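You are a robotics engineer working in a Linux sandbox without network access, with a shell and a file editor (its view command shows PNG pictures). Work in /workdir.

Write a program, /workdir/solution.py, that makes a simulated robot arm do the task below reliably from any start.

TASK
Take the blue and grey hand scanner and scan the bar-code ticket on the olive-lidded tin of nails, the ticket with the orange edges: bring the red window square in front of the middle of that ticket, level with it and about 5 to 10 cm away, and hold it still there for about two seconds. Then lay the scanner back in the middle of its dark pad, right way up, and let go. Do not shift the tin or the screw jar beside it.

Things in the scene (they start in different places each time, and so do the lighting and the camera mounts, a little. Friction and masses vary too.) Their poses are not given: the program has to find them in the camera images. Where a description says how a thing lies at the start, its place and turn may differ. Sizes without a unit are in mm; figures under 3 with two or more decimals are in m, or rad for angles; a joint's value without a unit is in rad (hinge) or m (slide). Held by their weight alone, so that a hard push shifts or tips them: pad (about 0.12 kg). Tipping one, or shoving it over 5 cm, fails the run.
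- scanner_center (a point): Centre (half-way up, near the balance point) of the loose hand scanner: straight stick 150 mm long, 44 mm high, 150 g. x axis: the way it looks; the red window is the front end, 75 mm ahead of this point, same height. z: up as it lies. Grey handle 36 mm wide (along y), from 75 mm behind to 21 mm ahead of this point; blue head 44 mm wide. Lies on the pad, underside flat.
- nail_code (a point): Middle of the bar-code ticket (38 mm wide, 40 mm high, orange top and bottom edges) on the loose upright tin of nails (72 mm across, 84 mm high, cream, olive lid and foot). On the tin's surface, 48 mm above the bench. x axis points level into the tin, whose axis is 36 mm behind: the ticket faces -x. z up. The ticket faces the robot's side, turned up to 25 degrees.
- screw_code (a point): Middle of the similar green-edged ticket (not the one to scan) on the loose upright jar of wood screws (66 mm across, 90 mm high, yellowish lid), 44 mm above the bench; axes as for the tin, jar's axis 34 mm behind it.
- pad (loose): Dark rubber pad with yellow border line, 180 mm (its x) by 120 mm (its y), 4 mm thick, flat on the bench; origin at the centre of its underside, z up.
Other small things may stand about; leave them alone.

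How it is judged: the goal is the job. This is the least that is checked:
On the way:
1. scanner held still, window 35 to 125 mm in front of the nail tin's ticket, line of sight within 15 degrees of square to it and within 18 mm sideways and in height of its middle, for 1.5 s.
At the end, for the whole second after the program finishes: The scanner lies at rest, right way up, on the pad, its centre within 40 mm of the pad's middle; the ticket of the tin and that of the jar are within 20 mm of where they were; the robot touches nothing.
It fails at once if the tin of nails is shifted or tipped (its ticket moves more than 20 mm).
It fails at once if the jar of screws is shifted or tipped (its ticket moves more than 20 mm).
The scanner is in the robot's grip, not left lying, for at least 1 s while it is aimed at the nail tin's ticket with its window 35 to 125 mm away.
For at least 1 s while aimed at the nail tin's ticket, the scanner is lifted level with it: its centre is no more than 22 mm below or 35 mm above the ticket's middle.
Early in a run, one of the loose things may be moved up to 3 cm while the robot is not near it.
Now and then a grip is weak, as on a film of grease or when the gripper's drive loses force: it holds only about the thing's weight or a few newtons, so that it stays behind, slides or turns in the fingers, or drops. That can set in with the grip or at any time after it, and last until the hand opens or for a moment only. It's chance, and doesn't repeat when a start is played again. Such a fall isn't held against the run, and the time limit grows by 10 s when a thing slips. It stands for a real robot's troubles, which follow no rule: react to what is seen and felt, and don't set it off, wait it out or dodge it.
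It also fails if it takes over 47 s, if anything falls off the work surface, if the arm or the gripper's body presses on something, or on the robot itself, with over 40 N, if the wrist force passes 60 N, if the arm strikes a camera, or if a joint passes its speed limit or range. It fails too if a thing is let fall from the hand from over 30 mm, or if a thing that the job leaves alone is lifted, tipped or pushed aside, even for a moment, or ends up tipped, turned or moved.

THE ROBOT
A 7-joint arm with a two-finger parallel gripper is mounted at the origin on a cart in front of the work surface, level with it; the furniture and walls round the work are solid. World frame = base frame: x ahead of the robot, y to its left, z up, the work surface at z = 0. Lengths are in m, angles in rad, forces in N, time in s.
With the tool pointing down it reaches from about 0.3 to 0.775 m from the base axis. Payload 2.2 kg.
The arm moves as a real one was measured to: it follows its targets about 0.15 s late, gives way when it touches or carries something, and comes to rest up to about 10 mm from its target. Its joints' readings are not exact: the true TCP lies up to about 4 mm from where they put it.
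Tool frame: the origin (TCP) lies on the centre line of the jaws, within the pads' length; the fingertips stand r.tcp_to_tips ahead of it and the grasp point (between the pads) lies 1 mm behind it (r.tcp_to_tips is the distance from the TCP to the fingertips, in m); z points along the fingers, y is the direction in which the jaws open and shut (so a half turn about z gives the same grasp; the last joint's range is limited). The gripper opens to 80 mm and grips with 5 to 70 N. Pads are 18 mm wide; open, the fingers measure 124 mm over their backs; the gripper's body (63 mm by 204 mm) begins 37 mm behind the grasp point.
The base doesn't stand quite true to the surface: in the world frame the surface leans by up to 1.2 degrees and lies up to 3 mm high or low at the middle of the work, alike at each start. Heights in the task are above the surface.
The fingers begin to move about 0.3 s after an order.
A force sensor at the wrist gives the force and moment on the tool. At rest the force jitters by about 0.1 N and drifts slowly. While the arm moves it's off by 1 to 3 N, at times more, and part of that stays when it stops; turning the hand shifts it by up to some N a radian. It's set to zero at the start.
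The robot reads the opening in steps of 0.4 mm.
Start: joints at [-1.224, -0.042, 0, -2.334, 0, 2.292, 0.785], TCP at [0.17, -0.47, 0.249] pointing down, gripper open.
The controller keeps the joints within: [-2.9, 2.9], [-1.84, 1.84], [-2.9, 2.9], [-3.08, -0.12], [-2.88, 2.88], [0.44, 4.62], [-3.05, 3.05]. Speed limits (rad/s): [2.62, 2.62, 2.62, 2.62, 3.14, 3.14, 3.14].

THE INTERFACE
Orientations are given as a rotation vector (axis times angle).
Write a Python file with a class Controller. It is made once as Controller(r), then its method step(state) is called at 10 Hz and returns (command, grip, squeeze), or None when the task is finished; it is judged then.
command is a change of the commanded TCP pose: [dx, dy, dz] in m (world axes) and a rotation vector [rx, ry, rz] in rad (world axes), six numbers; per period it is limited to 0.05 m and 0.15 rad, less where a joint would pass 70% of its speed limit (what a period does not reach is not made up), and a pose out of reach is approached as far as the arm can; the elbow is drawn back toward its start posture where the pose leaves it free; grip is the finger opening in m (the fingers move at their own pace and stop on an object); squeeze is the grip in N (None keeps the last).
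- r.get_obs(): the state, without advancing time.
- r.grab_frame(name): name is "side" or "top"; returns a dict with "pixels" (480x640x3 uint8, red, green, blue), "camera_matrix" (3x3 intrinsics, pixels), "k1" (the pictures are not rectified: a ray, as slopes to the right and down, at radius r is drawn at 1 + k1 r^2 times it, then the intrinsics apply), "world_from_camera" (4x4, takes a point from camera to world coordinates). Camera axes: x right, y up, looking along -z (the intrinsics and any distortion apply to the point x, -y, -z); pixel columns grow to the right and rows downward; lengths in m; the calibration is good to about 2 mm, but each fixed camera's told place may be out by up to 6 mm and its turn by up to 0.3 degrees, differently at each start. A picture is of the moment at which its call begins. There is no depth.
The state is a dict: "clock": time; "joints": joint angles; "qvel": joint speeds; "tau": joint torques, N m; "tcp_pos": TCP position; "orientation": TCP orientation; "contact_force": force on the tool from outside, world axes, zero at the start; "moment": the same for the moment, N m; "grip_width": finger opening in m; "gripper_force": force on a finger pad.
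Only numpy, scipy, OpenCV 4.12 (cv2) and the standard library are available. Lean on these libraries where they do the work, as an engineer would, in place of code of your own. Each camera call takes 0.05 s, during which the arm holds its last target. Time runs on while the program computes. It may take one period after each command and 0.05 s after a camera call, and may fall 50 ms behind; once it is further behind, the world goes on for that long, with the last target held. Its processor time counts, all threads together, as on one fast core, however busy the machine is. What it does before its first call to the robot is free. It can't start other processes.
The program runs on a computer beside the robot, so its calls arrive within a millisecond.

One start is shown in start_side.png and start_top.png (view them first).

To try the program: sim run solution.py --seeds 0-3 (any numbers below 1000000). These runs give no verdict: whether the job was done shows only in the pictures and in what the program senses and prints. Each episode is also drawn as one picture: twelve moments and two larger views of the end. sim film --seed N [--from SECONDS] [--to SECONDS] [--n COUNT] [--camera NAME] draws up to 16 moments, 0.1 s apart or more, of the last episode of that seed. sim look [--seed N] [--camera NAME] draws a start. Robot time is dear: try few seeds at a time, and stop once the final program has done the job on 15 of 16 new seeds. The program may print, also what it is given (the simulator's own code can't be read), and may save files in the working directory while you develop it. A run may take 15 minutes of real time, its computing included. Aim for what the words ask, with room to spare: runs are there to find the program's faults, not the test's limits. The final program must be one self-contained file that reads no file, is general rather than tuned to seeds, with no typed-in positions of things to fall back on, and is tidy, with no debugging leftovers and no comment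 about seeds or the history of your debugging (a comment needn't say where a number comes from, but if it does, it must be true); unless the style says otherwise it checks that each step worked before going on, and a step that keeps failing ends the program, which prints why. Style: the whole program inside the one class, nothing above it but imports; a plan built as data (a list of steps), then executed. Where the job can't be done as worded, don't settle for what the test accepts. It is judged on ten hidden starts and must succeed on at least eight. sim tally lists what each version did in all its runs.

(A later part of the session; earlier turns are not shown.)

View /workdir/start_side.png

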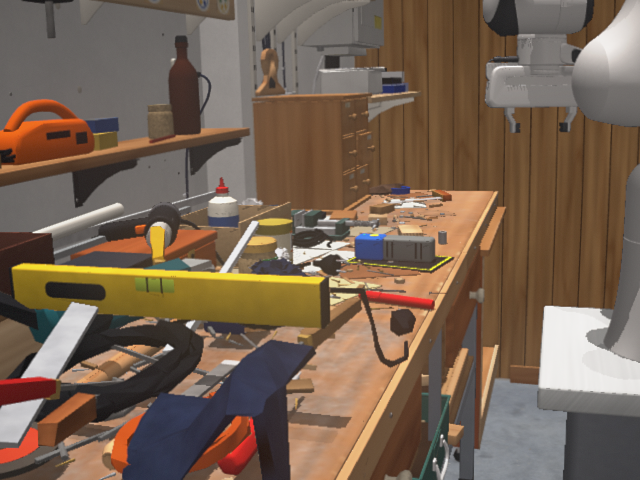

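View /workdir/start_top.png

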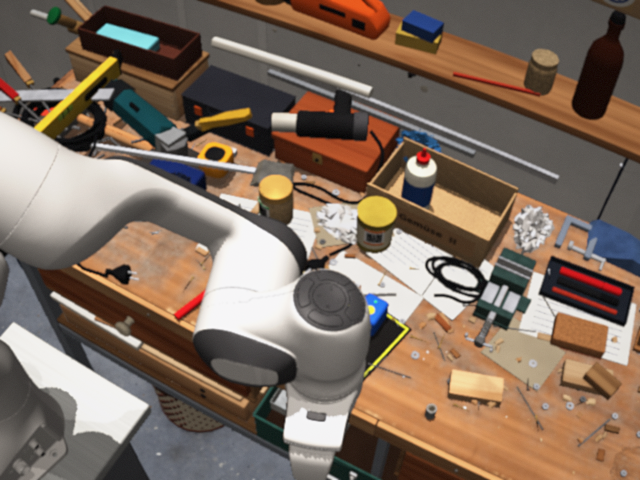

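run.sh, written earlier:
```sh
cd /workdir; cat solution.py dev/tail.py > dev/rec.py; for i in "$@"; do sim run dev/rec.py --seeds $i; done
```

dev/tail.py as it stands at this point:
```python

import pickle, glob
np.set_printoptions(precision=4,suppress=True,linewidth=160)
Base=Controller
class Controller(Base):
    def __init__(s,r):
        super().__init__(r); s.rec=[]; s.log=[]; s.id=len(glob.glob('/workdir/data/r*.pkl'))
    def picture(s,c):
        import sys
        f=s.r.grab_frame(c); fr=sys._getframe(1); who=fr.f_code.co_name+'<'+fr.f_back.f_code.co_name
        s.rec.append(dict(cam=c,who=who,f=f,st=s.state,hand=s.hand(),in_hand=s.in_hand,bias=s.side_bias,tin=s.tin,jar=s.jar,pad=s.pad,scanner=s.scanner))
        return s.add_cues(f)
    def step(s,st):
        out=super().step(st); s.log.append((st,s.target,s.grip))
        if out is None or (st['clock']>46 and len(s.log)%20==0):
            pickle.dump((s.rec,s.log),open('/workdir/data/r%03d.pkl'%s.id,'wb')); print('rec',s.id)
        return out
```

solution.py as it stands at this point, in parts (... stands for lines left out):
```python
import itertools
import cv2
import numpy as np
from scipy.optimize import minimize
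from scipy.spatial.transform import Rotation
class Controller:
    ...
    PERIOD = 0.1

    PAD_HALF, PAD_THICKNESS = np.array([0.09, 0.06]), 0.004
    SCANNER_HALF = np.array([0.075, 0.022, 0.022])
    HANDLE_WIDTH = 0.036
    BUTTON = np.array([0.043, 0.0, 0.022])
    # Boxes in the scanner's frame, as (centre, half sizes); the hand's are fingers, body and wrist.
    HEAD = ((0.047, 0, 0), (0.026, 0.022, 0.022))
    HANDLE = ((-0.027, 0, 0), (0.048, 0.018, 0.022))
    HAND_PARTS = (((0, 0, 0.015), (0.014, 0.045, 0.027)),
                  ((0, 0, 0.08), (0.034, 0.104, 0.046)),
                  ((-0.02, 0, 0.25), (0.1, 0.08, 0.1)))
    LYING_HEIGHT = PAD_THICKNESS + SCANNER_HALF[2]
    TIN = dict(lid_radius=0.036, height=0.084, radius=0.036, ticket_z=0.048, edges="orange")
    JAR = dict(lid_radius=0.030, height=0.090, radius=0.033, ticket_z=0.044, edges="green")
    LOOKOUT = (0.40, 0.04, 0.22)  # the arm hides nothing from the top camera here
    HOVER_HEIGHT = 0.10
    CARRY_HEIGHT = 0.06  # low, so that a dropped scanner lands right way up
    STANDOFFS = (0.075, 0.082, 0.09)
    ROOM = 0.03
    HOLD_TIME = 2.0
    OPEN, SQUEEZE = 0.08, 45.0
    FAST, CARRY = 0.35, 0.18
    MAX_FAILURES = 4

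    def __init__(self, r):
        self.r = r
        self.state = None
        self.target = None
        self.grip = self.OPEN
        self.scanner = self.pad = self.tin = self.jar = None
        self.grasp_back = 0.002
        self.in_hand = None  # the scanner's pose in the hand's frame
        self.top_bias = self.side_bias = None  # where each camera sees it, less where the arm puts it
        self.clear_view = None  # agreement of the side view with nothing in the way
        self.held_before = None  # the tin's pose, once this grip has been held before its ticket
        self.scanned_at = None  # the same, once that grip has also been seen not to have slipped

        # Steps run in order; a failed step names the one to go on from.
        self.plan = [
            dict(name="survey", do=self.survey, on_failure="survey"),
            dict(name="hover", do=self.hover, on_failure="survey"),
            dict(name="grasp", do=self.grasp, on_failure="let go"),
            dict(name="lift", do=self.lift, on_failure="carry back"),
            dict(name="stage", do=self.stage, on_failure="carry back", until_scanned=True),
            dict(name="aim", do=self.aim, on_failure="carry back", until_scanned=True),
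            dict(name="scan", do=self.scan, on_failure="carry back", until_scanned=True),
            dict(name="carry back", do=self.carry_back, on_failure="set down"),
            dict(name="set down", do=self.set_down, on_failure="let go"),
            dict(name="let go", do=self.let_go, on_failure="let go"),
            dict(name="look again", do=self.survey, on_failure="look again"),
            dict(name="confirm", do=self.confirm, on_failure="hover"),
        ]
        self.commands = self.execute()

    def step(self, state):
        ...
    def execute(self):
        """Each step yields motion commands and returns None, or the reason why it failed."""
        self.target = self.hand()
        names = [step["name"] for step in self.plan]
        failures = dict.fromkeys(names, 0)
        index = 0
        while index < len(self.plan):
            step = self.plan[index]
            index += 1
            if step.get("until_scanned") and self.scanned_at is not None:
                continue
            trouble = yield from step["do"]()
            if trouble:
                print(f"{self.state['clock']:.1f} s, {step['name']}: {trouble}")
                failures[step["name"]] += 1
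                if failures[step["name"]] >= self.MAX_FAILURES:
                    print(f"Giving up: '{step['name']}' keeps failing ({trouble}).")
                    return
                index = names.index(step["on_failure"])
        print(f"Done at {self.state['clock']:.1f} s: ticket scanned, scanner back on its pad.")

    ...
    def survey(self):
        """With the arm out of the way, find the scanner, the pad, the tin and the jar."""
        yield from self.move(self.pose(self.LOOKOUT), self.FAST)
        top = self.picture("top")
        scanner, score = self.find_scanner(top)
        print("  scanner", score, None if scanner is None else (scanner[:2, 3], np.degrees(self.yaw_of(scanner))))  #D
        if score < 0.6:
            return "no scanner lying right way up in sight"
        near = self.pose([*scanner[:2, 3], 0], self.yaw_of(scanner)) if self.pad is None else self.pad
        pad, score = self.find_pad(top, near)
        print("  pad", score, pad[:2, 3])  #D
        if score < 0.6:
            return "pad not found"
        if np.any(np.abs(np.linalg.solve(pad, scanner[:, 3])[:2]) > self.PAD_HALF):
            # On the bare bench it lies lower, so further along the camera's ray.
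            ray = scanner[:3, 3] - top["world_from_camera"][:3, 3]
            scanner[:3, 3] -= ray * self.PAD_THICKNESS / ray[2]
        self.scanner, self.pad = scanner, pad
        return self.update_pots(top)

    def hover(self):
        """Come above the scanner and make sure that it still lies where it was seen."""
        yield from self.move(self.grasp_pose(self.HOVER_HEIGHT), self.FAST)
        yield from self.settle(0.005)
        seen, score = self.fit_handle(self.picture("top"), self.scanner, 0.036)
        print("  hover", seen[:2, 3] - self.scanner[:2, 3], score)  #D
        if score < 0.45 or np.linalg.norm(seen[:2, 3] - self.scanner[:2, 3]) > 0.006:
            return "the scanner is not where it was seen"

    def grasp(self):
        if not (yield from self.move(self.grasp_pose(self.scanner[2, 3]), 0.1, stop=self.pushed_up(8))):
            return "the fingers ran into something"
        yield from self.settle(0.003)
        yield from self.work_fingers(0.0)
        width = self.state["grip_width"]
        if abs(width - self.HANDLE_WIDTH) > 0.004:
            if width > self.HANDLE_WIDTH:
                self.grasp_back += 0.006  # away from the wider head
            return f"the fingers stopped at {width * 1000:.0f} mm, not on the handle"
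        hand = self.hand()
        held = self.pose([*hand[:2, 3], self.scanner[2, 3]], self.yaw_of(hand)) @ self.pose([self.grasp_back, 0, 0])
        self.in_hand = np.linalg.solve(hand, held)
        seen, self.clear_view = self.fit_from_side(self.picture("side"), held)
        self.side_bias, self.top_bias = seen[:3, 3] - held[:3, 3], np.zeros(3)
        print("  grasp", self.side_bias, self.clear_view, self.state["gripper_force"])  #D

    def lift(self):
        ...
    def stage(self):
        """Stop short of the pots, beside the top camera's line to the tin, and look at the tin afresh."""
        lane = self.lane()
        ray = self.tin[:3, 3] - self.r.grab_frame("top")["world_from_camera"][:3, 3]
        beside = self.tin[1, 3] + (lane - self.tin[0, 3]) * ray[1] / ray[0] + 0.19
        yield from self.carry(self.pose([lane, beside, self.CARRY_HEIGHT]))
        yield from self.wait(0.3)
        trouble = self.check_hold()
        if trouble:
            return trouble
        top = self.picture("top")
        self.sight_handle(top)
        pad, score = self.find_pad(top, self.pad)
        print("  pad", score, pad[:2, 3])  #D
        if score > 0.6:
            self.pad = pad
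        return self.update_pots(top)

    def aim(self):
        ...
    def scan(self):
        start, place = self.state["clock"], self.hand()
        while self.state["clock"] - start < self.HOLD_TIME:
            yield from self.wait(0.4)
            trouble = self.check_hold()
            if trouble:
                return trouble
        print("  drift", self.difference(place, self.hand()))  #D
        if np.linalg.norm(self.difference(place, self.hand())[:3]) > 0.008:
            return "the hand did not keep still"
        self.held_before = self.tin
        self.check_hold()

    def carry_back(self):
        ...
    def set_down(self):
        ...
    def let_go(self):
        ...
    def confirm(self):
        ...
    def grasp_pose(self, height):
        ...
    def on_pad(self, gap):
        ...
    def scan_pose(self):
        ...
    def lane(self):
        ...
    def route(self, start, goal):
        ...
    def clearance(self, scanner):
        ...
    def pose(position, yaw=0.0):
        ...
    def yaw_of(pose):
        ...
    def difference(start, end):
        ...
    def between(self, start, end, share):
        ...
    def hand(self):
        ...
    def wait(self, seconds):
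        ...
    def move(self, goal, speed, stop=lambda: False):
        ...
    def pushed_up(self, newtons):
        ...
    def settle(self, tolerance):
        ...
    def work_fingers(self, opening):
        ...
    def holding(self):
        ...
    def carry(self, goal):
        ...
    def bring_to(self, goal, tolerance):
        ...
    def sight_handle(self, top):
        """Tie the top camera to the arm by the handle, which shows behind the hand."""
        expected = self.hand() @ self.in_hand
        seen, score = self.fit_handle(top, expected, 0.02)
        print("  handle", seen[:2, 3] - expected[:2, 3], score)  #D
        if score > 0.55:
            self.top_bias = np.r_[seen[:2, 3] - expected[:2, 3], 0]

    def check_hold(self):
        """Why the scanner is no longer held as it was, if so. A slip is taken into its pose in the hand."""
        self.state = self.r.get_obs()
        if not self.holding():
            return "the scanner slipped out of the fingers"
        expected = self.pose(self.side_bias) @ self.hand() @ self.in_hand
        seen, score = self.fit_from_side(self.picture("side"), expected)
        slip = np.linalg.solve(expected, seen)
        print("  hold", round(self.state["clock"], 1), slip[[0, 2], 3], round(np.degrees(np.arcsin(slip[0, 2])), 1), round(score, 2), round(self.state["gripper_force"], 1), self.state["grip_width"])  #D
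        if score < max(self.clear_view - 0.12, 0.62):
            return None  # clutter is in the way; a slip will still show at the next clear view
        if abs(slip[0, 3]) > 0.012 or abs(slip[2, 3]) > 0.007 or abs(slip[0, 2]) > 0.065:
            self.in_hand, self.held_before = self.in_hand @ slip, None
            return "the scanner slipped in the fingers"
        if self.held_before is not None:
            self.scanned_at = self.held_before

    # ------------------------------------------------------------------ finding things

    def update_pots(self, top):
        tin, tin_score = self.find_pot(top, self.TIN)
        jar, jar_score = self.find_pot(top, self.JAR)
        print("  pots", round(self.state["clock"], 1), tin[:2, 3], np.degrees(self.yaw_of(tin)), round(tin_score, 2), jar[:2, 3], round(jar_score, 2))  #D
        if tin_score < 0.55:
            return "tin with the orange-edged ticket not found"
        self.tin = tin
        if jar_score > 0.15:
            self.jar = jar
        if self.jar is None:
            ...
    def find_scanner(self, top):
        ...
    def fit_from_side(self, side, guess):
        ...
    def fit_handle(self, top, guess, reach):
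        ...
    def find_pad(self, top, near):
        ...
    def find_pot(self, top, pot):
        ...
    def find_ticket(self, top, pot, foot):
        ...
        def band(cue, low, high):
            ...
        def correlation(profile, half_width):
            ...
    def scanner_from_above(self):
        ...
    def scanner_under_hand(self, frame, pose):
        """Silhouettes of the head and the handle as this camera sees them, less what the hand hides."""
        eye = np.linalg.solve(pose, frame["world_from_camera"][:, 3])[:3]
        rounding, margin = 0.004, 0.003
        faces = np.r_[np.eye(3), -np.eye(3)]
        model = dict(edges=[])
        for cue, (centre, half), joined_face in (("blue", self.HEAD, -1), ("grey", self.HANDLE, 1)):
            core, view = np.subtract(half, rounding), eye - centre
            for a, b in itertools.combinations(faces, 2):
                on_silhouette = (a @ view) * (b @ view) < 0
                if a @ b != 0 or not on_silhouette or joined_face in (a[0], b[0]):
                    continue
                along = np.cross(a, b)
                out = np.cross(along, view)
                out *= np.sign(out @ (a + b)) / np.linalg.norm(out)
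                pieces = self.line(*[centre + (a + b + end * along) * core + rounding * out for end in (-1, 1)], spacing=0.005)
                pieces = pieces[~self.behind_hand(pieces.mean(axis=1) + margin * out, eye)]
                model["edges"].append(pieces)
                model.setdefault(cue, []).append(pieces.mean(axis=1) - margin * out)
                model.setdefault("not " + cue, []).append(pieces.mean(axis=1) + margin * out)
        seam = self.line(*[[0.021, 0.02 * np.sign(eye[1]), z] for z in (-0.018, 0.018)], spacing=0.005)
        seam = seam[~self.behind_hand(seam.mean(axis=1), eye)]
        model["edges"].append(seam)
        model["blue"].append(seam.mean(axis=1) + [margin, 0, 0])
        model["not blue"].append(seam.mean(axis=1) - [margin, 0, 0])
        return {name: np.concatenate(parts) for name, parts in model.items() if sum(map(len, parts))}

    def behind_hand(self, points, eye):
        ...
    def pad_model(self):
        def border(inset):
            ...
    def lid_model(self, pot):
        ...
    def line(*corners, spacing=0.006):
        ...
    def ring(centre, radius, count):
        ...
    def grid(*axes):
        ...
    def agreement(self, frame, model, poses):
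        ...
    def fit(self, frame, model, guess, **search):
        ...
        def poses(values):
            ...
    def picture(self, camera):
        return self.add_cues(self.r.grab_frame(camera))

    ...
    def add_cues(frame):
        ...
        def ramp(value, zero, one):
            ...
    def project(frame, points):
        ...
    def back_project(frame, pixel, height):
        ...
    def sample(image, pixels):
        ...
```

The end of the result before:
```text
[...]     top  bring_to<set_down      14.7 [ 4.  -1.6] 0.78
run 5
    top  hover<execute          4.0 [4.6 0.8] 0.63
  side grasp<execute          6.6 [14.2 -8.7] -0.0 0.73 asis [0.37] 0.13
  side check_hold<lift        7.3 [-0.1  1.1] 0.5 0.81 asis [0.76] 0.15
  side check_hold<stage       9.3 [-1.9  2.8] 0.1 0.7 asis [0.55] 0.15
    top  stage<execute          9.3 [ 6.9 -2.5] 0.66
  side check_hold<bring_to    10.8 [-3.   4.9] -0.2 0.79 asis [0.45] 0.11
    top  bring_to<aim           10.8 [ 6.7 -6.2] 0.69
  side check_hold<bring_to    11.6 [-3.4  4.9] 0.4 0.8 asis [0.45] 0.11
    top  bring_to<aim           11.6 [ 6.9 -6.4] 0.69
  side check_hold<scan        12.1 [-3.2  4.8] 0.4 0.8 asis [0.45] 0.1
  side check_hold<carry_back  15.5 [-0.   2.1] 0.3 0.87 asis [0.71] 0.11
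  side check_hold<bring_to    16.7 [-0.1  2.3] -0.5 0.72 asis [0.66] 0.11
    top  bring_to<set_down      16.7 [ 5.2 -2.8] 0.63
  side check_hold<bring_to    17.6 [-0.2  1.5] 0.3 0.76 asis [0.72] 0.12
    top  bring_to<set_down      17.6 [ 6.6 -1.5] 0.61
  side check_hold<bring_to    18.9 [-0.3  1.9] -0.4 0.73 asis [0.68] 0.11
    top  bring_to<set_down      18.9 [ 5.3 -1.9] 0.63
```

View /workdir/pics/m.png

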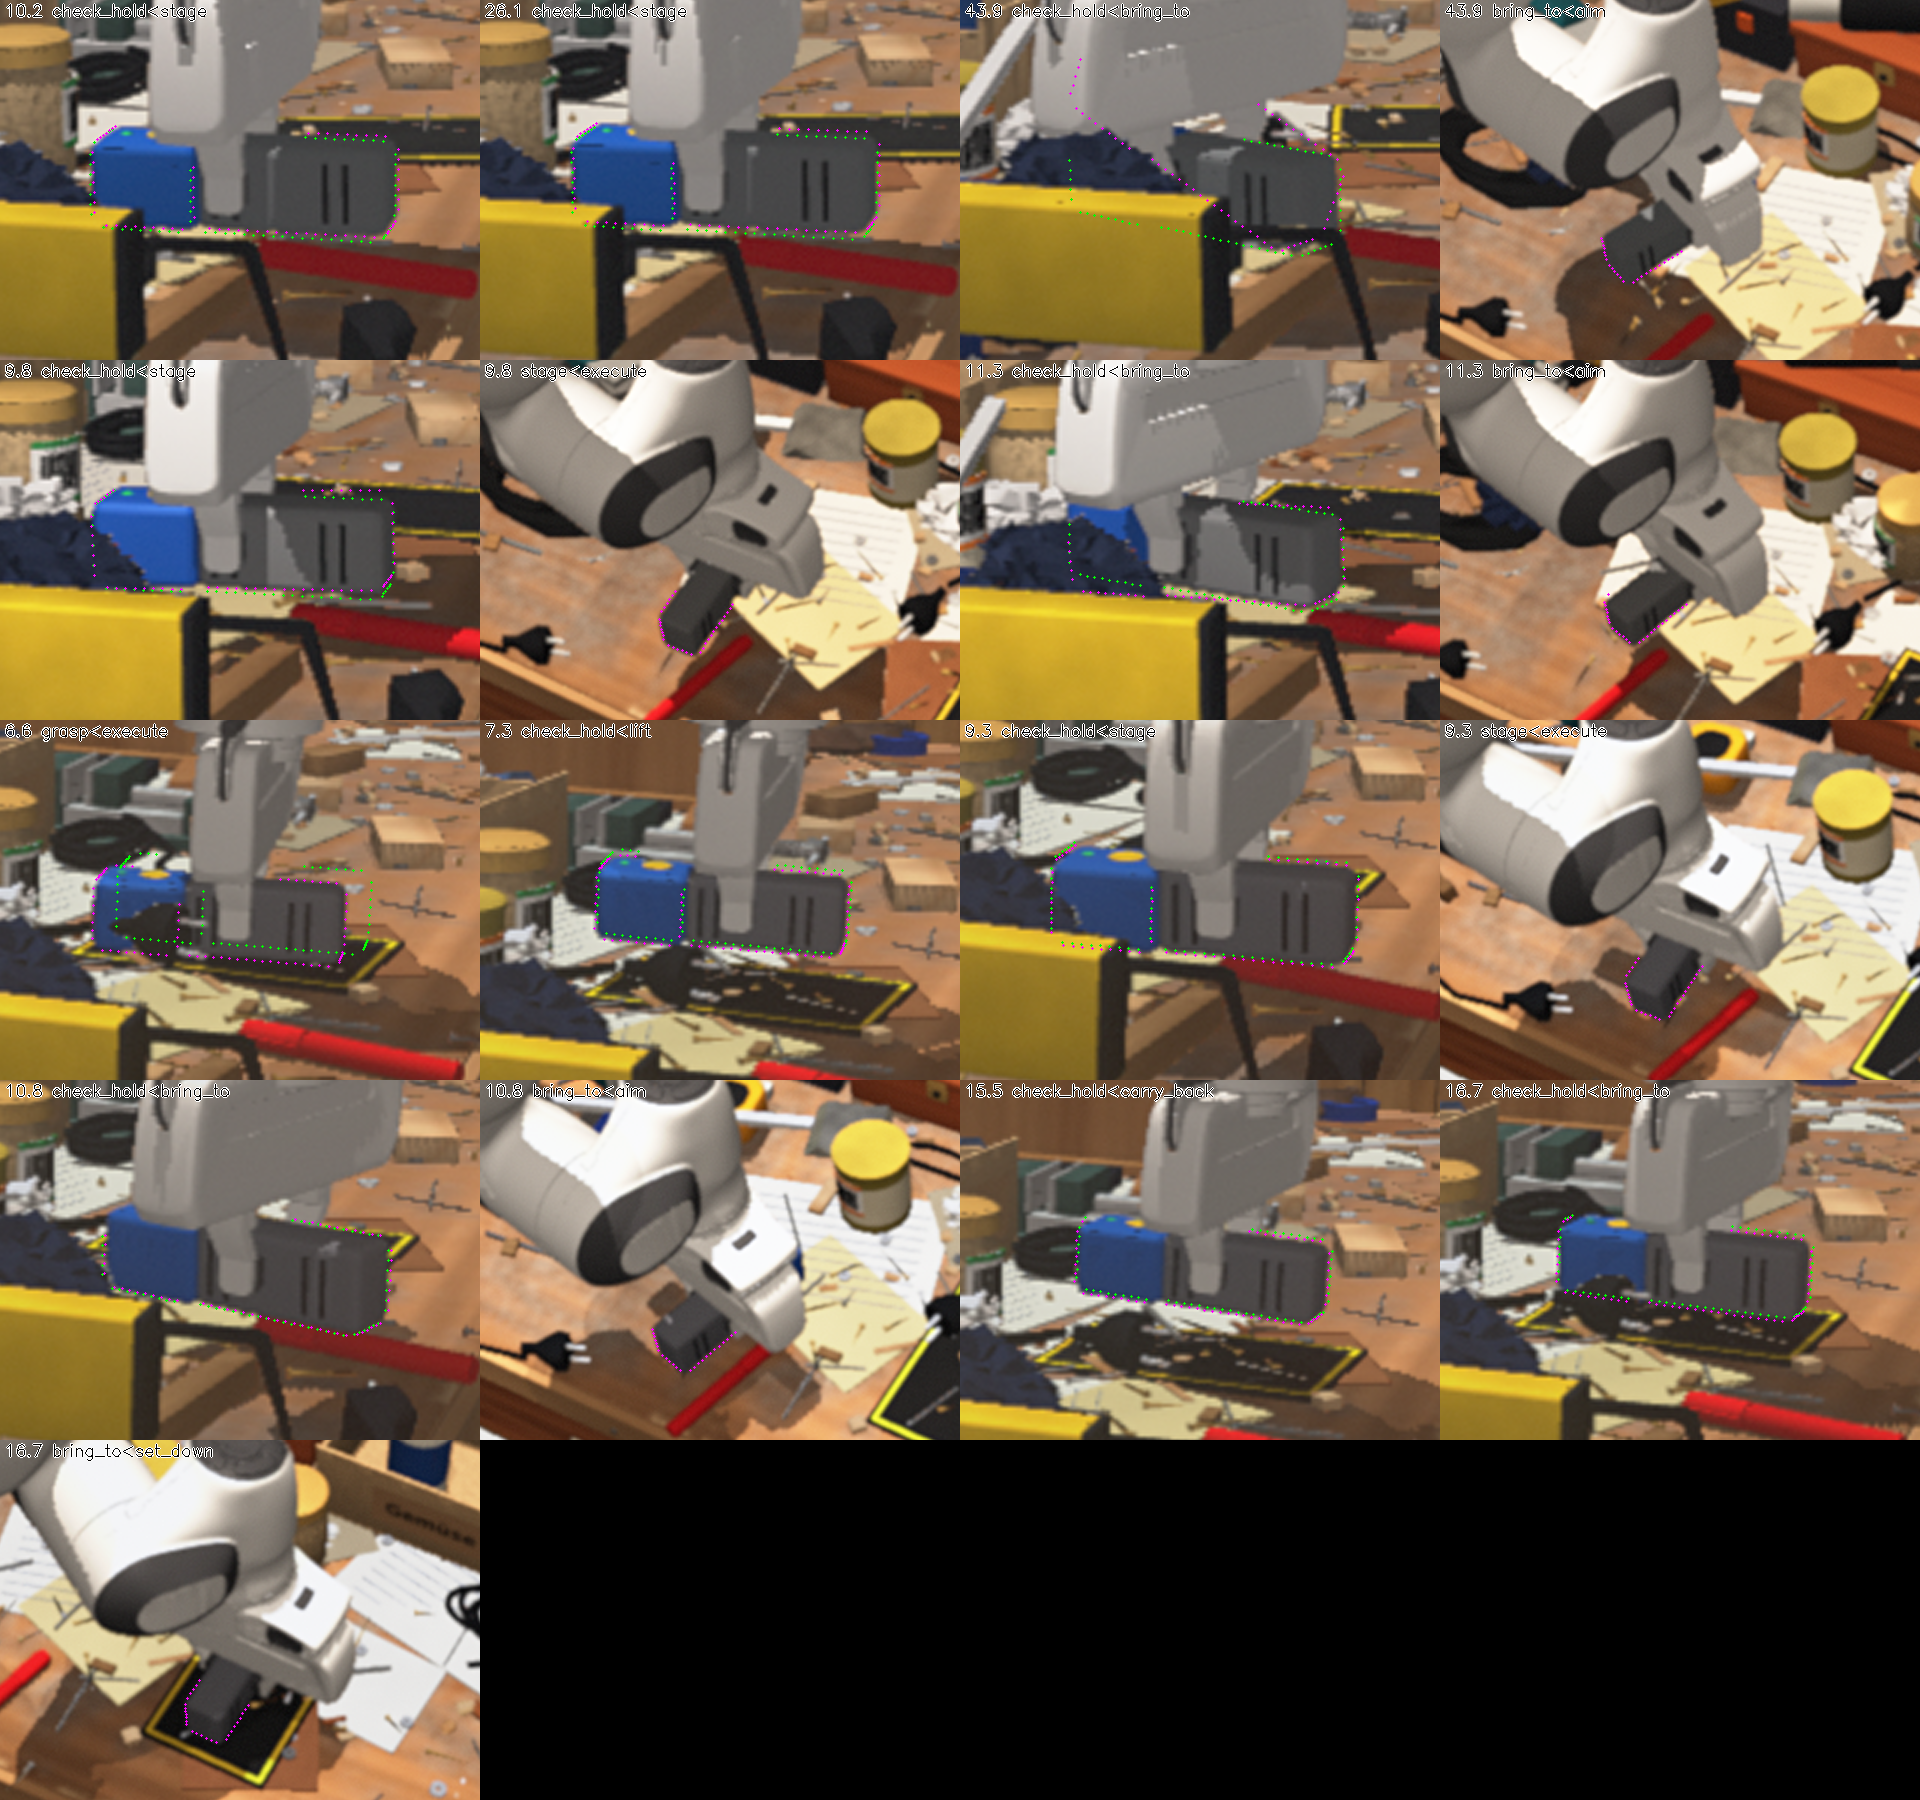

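```bash
cd /workdir; python3 - <<'E'
s=open('solution.py').read()
def rep(a,b):
    global s
    assert s.count(a)==1,a
    s=s.replace(a,b)
rep("HANDLE = ((-0.027, 0, 0), (0.048, 0.018, 0.022))","HANDLE = ((-0.0265, 0, 0), (0.0475, 0.018, 0.022))")
rep("rounding, margin = 0.004, 0.003","rounding, margin = 0.005, 0.003")
rep('''        self.top_bias = self.side_bias = None  # where each camera sees it, less where the arm puts it
        self.clear_view = None  # agreement of the side view with nothing in the way
''','''        self.top_bias = None  # where the top camera sees it, less where the arm puts it
        self.side_bias = None  # the same for the side camera, per metre of distance
''')
rep('''        self.grip = self.OPEN
        self.scanner''','''        self.grip = self.OPEN
        self.deadline = self.TIME_LIMIT
        self.eyes = {}
        self.scanner''')
rep('''        seen, self.clear_view = self.fit_from_side(self.picture("side"), held)
        self.side_bias, self.top_bias = seen[:3, 3] - held[:3, 3], np.zeros(3)
        print("  grasp", self.side_bias, self.clear_view, self.state["gripper_force"])  #D
''','''        self.top_bias = np.zeros(3)
        seen, score = self.fit_from_side(self.picture("side"), held)
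        if self.side_bias is None or score > self.CLEAR_VIEW:
            self.side_bias = (seen[:3, 3] - held[:3, 3]) / np.linalg.norm(held[:3, 3] - self.eyes["side"])
        print("  grasp", self.side_bias, score, self.state["gripper_force"])  #D
''')
rep('''        hand = self.hand()
        held =''','''        if self.state["gripper_force"] < 0.3 * self.SQUEEZE:
            return "the grip is weak"
        hand = self.hand()
        held =''')
rep('''self.r.grab_frame("top")["world_from_camera"][:3, 3]''','self.eyes["top"]')
rep('''ray = scanner[:3, 3] - top["world_from_camera"][:3, 3]''','ray = scanner[:3, 3] - self.eyes["top"]')
rep('''        return self.add_cues(self.r.grab_frame(camera))
''','''        frame = self.r.grab_frame(camera)
        self.eyes[camera] = frame["world_from_camera"][:3, 3]
        return self.add_cues(frame)
''')
a=s.index('    def check_hold'); b=s.index('    # ------------------------------------------------------------------ finding')
s=s[:a]+'''    def check_hold(self):
        """Why the scanner is no longer held as it was, if so.

        Clutter may hide it from the side camera. A slip does not undo itself, so a scan counts
        once the scanner is next seen sitting in the hand as it was grasped.
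        """
        self.state = self.r.get_obs()
        if not self.holding():
            self.deadline += self.SLIP_ALLOWANCE
            return "the scanner slipped out of the fingers"
        expected = self.hand() @ self.in_hand
        expected[:3, 3] += self.side_bias * np.linalg.norm(expected[:3, 3] - self.eyes["side"])
        seen, score = self.fit_from_side(self.picture("side"), expected)
        slip = np.linalg.solve(expected, seen)
        print("  hold", round(self.state["clock"], 1), slip[[0, 2], 3], round(np.degrees(np.arcsin(slip[0, 2])), 1), round(score, 2), round(self.state["gripper_force"], 1), round(self.state["grip_width"], 4))  #D
        size = np.max(np.abs([slip[0, 3], slip[2, 3], slip[0, 2]]) / self.SLIP_TOLERANCE)
        if size > 1.5 and score > self.CLEAR_VIEW:
            self.in_hand, self.held_before = self.in_hand @ slip, None
            self.deadline += self.SLIP_ALLOWANCE
            return "the scanner slipped in the fingers"
        if size < 1 and score > 0.62 and self.held_before is not None:
            self.scanned_at = self.held_before

'''+s[b:]
rep('''    MAX_FAILURES = 4
''','''    SLIP_TOLERANCE = np.array([0.010, 0.006, 0.055])  # along the scanner, in height, in pitch
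    CLEAR_VIEW = 0.71
    MAX_FAILURES = 4
    TIME_LIMIT, SLIP_ALLOWANCE = 47.0, 10.0
''')
rep('''                index = names.index(step["on_failure"])
''','''                if self.state["clock"] + step.get("retry_takes", -np.inf) > self.deadline:
                    print(f"Giving up: no time for another try ({trouble}).")
                    return
                index = names.index(step["on_failure"])
''')
rep('on_failure="hover")','on_failure="hover", retry_takes=14.0)')
rep('''        self.held_before = self.tin
        self.check_hold()
''','''        self.held_before = self.tin
        return self.check_hold()
''')
rep("np.linalg.norm(seen[:2, 3] - self.scanner[:2, 3]) > 0.006","np.linalg.norm(seen[:2, 3] - self.scanner[:2, 3]) > 0.007")
open('solution.py','w').write(s)
s=open('dev/tail.py').read()
rep("        return s.add_cues(f)","        s.eyes[c]=f['world_from_camera'][:3,3]\n        return s.add_cues(f)")
rep("bias=s.side_bias","bias=None if s.side_bias is None else s.side_bias*np.linalg.norm(s.hand()[:3,3]-s.eyes['side'])")
open('dev/tail.py','w').write(s)
E
bash dev/run.sh 0 5 6 7 8 9 | grep -v "^1 run\|drawn"
```

```text
seed 0: ran (37.59 s, 1.44 s of it while the program computed)
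  peaks (forces smoothed over 0.04 s; joint_speed as a share of its limit): {'wrist_N': 7.41, 'joint_speed': 0.37}
  printed:
      scanner 0.9235330820083618 (array([ 0.4095, -0.4151]), np.float64(22.60307569323594))
      pad 0.8795908689498901 [ 0.4262 -0.4175]
      pots 1.8 [ 0.6667 -0.1458] -22.0 0.89 [ 0.6142 -0.2788] 0.7
      hover [ 0.001  -0.0003] 0.7360557317733765
      grasp [-0.0033 -0.0014 -0.0066] 0.8219488859176636 44.74730372428894
      hold 7.7 [-0.0015 -0.0113] 1.1 0.81 45.0 0.0359
    7.7 s, lift: the scanner slipped in the fingers
      hold 8.4 [ 0.0007 -0.0002] 0.8 0.79 45.0 0.0359
      hold 9.6 [ 0.0007 -0.0011] 0.5 0.78 45.0 0.0359
      handle [-0.0001  0.0004] 0.703673243522644
      error 9.6 [-0.0007  0.0007  0.0003 -0.0009  0.0066 -0.0052]
      scanner 0.9218193888664246 (array([ 0.4245, -0.4157]), np.float64(12.89849763518978))
      pad 0.9070833921432495 [ 0.4259 -0.4176]
      pots 14.1 [ 0.6669 -0.1455] -22.0 0.89 [ 0.6143 -0.2786] 0.7
    14.1 s, confirm: the ticket is still to be scanned
      hover [0.0016 0.0001] 0.712967038154602
      grasp [-0.0032 -0.0007 -0.0065] 0.8071421384811401 44.63917315006256
      hold 19.9 [0.0005 0.001 ] 0.2 0.84 44.6 0.0359
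      hold 22.4 [-0.0019 -0.0002] -0.4 0.71 44.6 0.0359
      handle [0.0017 0.0012] 0.6102877855300903
      pad 0.9692885875701904 [ 0.4258 -0.4176]
      pots 22.4 [ 0.6667 -0.1458] -22.0 0.89 [ 0.6142 -0.2788] 0.7
      clear 0.075 0.07500000000000004
      hold 24.4 [-0.0037  0.0238] -13.7 0.57 44.6 0.0359
      handle [0.0033 0.004 ] 0.7246046662330627
      error 24.4 [-0.0024 -0.0012  0.0029  0.0051 -0.0009  0.0025]
      hold 25.0 [-0.0058  0.0246] -24.6 0.56 44.6 0.0359
      hold 25.4 [-0.0056  0.0242] -24.0 0.56 44.6 0.0359
      hold 25.9 [-0.0008  0.0065] -6.9 0.55 44.6 0.0359
      hold 26.4 [0.     0.0061] -6.8 0.56 44.6 0.0359
      hold 26.8 [0.0001 0.0058] -6.4 0.56 44.6 0.0359
      drift [ 0.0004  0.0024 -0.      0.0029 -0.0002 -0.006 ]
      hold 27.0 [ 0.0011 -0.0003] -0.6 0.58 44.6 0.0359
      hold 29.4 [0.0001 0.001 ] 0.3 0.83 44.6 0.0359
      hold 30.7 [ 0.     -0.0006] 1.0 0.79 44.6 0.0359
      handle [ 0.0005 -0.0005] 0.7065657377243042
      error 30.7 [ 0.0051  0.0035 -0.0027 -0.0023 -0.0136  0.01  ]
      hold 31.4 [ 0.0001 -0.0001] 0.9 0.78 44.6 0.0359
      handle [ 0.0009 -0.0003] 0.7167305946350098
      error 31.4 [ 0.0006 -0.0005 -0.0025 -0.0053 -0.0098  0.0006]
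      scanner 0.9246628880500793 (array([ 0.4222, -0.4158]), np.float64(14.081455525259054))
      pad 0.9040039777755737 [ 0.4256 -0.4176]
      pots 36.1 [ 0.6667 -0.1458] -22.5 0.89 [ 0.6143 -0.2786] 0.7
      offset 0.003859074179192434
    Done at 36.1 s: ticket scanned, scanner back on its pad.
    rec 6
seed 5: ran (16.65 s, 0.35 s of it while the program computed)
  peaks (forces smoothed over 0.04 s; joint_speed as a share of its limit): {'wrist_N': 1.71, 'joint_speed': 0.37}
  printed:
      scanner 0.9371292591094971 (array([ 0.4963, -0.4024]), np.float64(-5.369760386264455))
      pad 0.8861817121505737 [ 0.484 -0.411]
      pots 1.8 [ 0.564  -0.3031] -9.999999999999998 0.85 [ 0.6254 -0.1058] 0.74
      hover [0.023  0.0078] 0.7694748044013977
    4.3 s, hover: the scanner is not where it was seen
      scanner 0.9385639429092407 (array([ 0.4963, -0.4026]), np.float64(-5.362994390887093))
      pad 0.8855438232421875 [ 0.484 -0.411]
      pots 5.9 [ 0.5639 -0.3032] -10.25 0.85 [ 0.6254 -0.1057] 0.73
      hover [0.0224 0.008 ] 0.7721466422080994
    8.0 s, hover: the scanner is not where it was seen
      scanner 0.9385713338851929 (array([ 0.4963, -0.4026]), np.float64(-5.461407107661538))
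      pad 0.8860505819320679 [ 0.484 -0.411]
      pots 9.6 [ 0.5639 -0.3032] -10.25 0.85 [ 0.6254 -0.1057] 0.73
      hover [0.023  0.0079] 0.7685656547546387
    11.6 s, hover: the scanner is not where it was seen
      scanner 0.9382659196853638 (array([ 0.4964, -0.4026]), np.float64(-5.323355016537121))
      pad 0.8854577541351318 [ 0.484 -0.411]
      pots 13.3 [ 0.5639 -0.3032] -10.25 0.85 [ 0.6264 -0.1054] 0.73
      hover [0.0229 0.008 ] 0.7758288979530334
    15.3 s, hover: the scanner is not where it was seen
    Giving up: 'hover' keeps failing (the scanner is not where it was seen).
    rec 7
seed 6: ran (24.44 s, 0.99 s of it while the program computed)
  peaks (forces smoothed over 0.04 s; joint_speed as a share of its limit): {'wrist_N': 6.54, 'joint_speed': 0.39}
  printed:
      scanner 0.8735010027885437 (array([ 0.4682, -0.4588]), np.float64(-29.305557965834222))
      pad 0.7860820293426514 [ 0.4538 -0.4613]
      pots 1.8 [ 0.6385 -0.1212] -5.0 0.86 [ 0.6108 -0.2782] 0.68
      hover [0.0024 0.0007] 0.5833994746208191
      grasp [-0.0013  0.0008  0.0019] 0.7953308820724487 44.79647934436798
      hold 7.8 [ 0.0016 -0.0003] -1.0 0.84 44.8 0.0359
      hold 10.6 [0.0003 0.0013] -1.6 0.84 44.8 0.0359
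      handle [0.0008 0.0037] 0.643738329410553
      pad 0.909112274646759 [ 0.4541 -0.4615]
      pots 10.6 [ 0.6383 -0.1212] -4.75 0.86 [ 0.611  -0.2781] 0.68
      clear 0.075 0.07500000000000004
      hold 12.5 [0.0004 0.0017] -2.9 0.77 44.8 0.0359
      handle [0.0016 0.004 ] 0.7009459137916565
      error 12.5 [-0.0021  0.0001  0.0021 -0.0036  0.0042  0.0007]
      hold 13.1 [0.0007 0.0017] -3.0 0.77 44.8 0.0359
      hold 13.6 [0.0007 0.0017] -2.9 0.77 44.8 0.0359
      hold 14.1 [0.0009 0.0017] -3.0 0.77 44.8 0.0359
      hold 14.7 [0.0009 0.0018] -2.9 0.77 44.8 0.0359
      drift [-0.0003 -0.0008 -0.0001 -0.0051  0.002  -0.0005]
      hold 14.8 [0.0008 0.0017] -3.0 0.77 44.8 0.0359
      hold 17.3 [ 0.0011 -0.0006] -1.0 0.84 44.8 0.0359
      hold 18.5 [ 0.0013 -0.0011] -1.0 0.84 44.8 0.0359
      handle [0.0032 0.0027] 0.5950955748558044
      error 18.5 [ 0.0005  0.0002 -0.0025 -0.0055 -0.0148  0.0111]
      scanner 0.8920720219612122 (array([ 0.4527, -0.4604]), np.float64(-19.9199804313899))
      pad 0.8340559005737305 [ 0.454 -0.462]
      pots 23.0 [ 0.6385 -0.1212] -5.0 0.86 [ 0.6108 -0.2782] 0.68
      offset 0.002050394971190447
    Done at 23.0 s: ticket scanned, scanner back on its pad.
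    rec 8
seed 7: ran (17.35 s, 0.35 s of it while the program computed)
  peaks (forces smoothed over 0.04 s; joint_speed as a share of its limit): {'wrist_N': 1.64, 'joint_speed': 0.34}
  printed:
      scanner 0.9376510381698608 (array([ 0.4178, -0.4401]), np.float64(1.9983212332220643))
      pad 0.8882226943969727 [ 0.422  -0.4406]
      pots 1.8 [ 0.5739 -0.3489] -12.0 0.85 [ 0.6421 -0.0906] 0.8
      hover [0.0183 0.0042] 0.7484217882156372
    4.4 s, hover: the scanner is not where it was seen
      scanner 0.9380263090133667 (array([ 0.4179, -0.44  ]), np.float64(1.856215510976923))
      pad 0.887118935585022 [ 0.422  -0.4406]
      pots 6.1 [ 0.5739 -0.3489] -12.0 0.85 [ 0.6421 -0.0906] 0.8
      hover [0.019  0.0041] 0.7592809200286865
    8.2 s, hover: the scanner is not where it was seen
      scanner 0.9381492733955383 (array([ 0.4178, -0.4401]), np.float64(1.9914221140952573))
      pad 0.8877933025360107 [ 0.422  -0.4406]
      pots 10.0 [ 0.5739 -0.3489] -12.0 0.85 [ 0.6424 -0.0905] 0.79
      hover [0.0191 0.004 ] 0.7730726599693298
    12.1 s, hover: the scanner is not where it was seen
      scanner 0.9378982186317444 (array([ 0.4178, -0.4401]), np.float64(1.8999174600058604))
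      pad 0.8869550228118896 [ 0.4222 -0.4408]
      pots 13.9 [ 0.5739 -0.3489] -12.0 0.85 [ 0.642  -0.0907] 0.8
      hover [0.0188 0.004 ] 0.7641535997390747
    16.0 s, hover: the scanner is not where it was seen
    Giving up: 'hover' keeps failing (the scanner is not where it was seen).
    rec 9
seed 8: ran (22.95 s, 1.2 s of it while the program computed)
  peaks (forces smoothed over 0.04 s; joint_speed as a share of its limit): {'wrist_N': 7.06, 'joint_speed': 0.34}
  printed:
      scanner 0.8497339487075806 (array([ 0.4323, -0.3855]), np.float64(-17.263796337800056))
      pad 0.8686492443084717 [ 0.442  -0.3939]
      pots 1.8 [ 0.6442 -0.1575] 13.749999999999998 0.89 [ 0.6268 -0.3555] 0.82
      hover [0.0032 0.0021] 0.7536231279373169
      grasp [-0.0011  0.0003  0.0051] 0.7942171096801758 44.787145256996155
      hold 7.6 [0.0008 0.0003] -0.9 0.79 44.8 0.0359
      hold 10.0 [-0.0015  0.0019] -0.2 0.62 44.8 0.0359
      handle [0.0031 0.0006] 0.6159155368804932
      pad 0.9588581323623657 [ 0.4417 -0.3943]
      pots 10.0 [ 0.6442 -0.1575] 13.749999999999998 0.89 [ 0.6268 -0.3555] 0.82
      clear 0.075 0.07499999999999998
      hold 12.0 [-0.0007  0.0008] -0.4 0.78 44.8 0.0359
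      handle [0.0027 0.0001] 0.7210167050361633
      error 12.0 [-0.0017 -0.0013  0.0017 -0.0134  0.0113 -0.0039]
      hold 12.6 [-0.0005  0.0004] -0.0 0.79 44.8 0.0359
      hold 13.1 [-0.0007  0.0003] -0.1 0.79 44.8 0.0359
      hold 13.7 [-0.0007  0.0003] -0.1 0.79 44.8 0.0359
      hold 14.2 [-0.0007  0.0002] -0.0 0.79 44.8 0.0359
      drift [-0.0009 -0.0017 -0.0003 -0.0093  0.0053  0.0023]
      hold 14.3 [-0.0005  0.0002] -0.2 0.79 44.8 0.0359
      hold 16.0 [ 0.0004 -0.    ] -0.8 0.84 44.8 0.0359
      hold 17.2 [ 0.0003 -0.0001] -0.8 0.83 44.8 0.0359
      handle [ 0.0027 -0.0004] 0.7380763292312622
      error 17.2 [ 0.0005  0.0005 -0.0008 -0.0052 -0.0112 -0.0109]
      scanner 0.8417156338691711 (array([ 0.4377, -0.3943]), np.float64(-13.314672806539445))
      pad 0.8782039880752563 [ 0.4423 -0.3947]
      pots 21.5 [ 0.6442 -0.1575] 13.749999999999998 0.89 [ 0.6268 -0.3555] 0.82
      offset 0.004638860294597199
    Done at 21.5 s: ticket scanned, scanner back on its pad.
    rec 10
seed 9: ran (21.32 s, 1.17 s of it while the program computed)
  peaks (forces smoothed over 0.04 s; joint_speed as a share of its limit): {'wrist_N': 7.75, 'joint_speed': 0.34}
  printed:
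      scanner 0.8011193871498108 (array([ 0.4429, -0.3496]), np.float64(-22.551458898431907))
      pad 0.8330837488174438 [ 0.4333 -0.3557]
      pots 1.8 [ 0.6419 -0.2579] 12.25 0.82 [ 0.6682 -0.134 ] 0.85
      hover [0.0043 0.003 ] 0.635481595993042
      grasp [ 0.004  -0.0017 -0.0101] 0.7411532998085022 44.81942653656006
      hold 7.0 [0.0012 0.    ] -0.3 0.85 44.8 0.0359
      hold 8.9 [-0.0006 -0.0005] -0.5 0.83 44.8 0.0359
      handle [0.0065 0.0037] 0.6775717735290527
      pad 0.978952169418335 [ 0.4334 -0.356 ]
      pots 8.9 [ 0.6419 -0.2579] 12.0 0.82 [ 0.6682 -0.134 ] 0.85
      clear 0.075 0.07500000000000001
      hold 10.9 [-0.0002  0.0006] -1.4 0.74 44.8 0.0359
      handle [0.0057 0.0038] 0.6031938791275024
      error 10.9 [-0.0003  0.0005  0.0012 -0.0009  0.0082  0.0005]
      hold 11.5 [-0.0003  0.0006] -1.5 0.74 44.8 0.0359
      hold 12.1 [-0.0004  0.0005] -1.6 0.74 44.8 0.0359
      hold 12.6 [-0.      0.0002] -0.8 0.73 44.8 0.0359
      hold 13.2 [-0.0002  0.0002] -0.8 0.73 44.8 0.0359
      drift [ 0.      0.0006 -0.0002 -0.0007  0.0025  0.0064]
      hold 13.3 [-0.0001  0.0001] -0.8 0.73 44.8 0.0359
      hold 14.4 [0.0007 0.0003] -0.6 0.88 44.8 0.0359
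      hold 15.7 [ 0.0008 -0.    ] -0.5 0.76 44.8 0.0359
      handle [0.0072 0.0045] 0.6173936724662781
      error 15.7 [-0.0019 -0.0011 -0.0011 -0.008  -0.0059 -0.0067]
      scanner 0.818549394607544 (array([ 0.4309, -0.3549]), np.float64(-19.402635683821764))
      pad 0.9144049882888794 [ 0.433  -0.3558]
      pots 19.9 [ 0.6419 -0.2579] 12.0 0.82 [ 0.6682 -0.134 ] 0.85
      offset 0.002234822606551673
    Done at 19.9 s: ticket scanned, scanner back on its pad.
    rec 11
```

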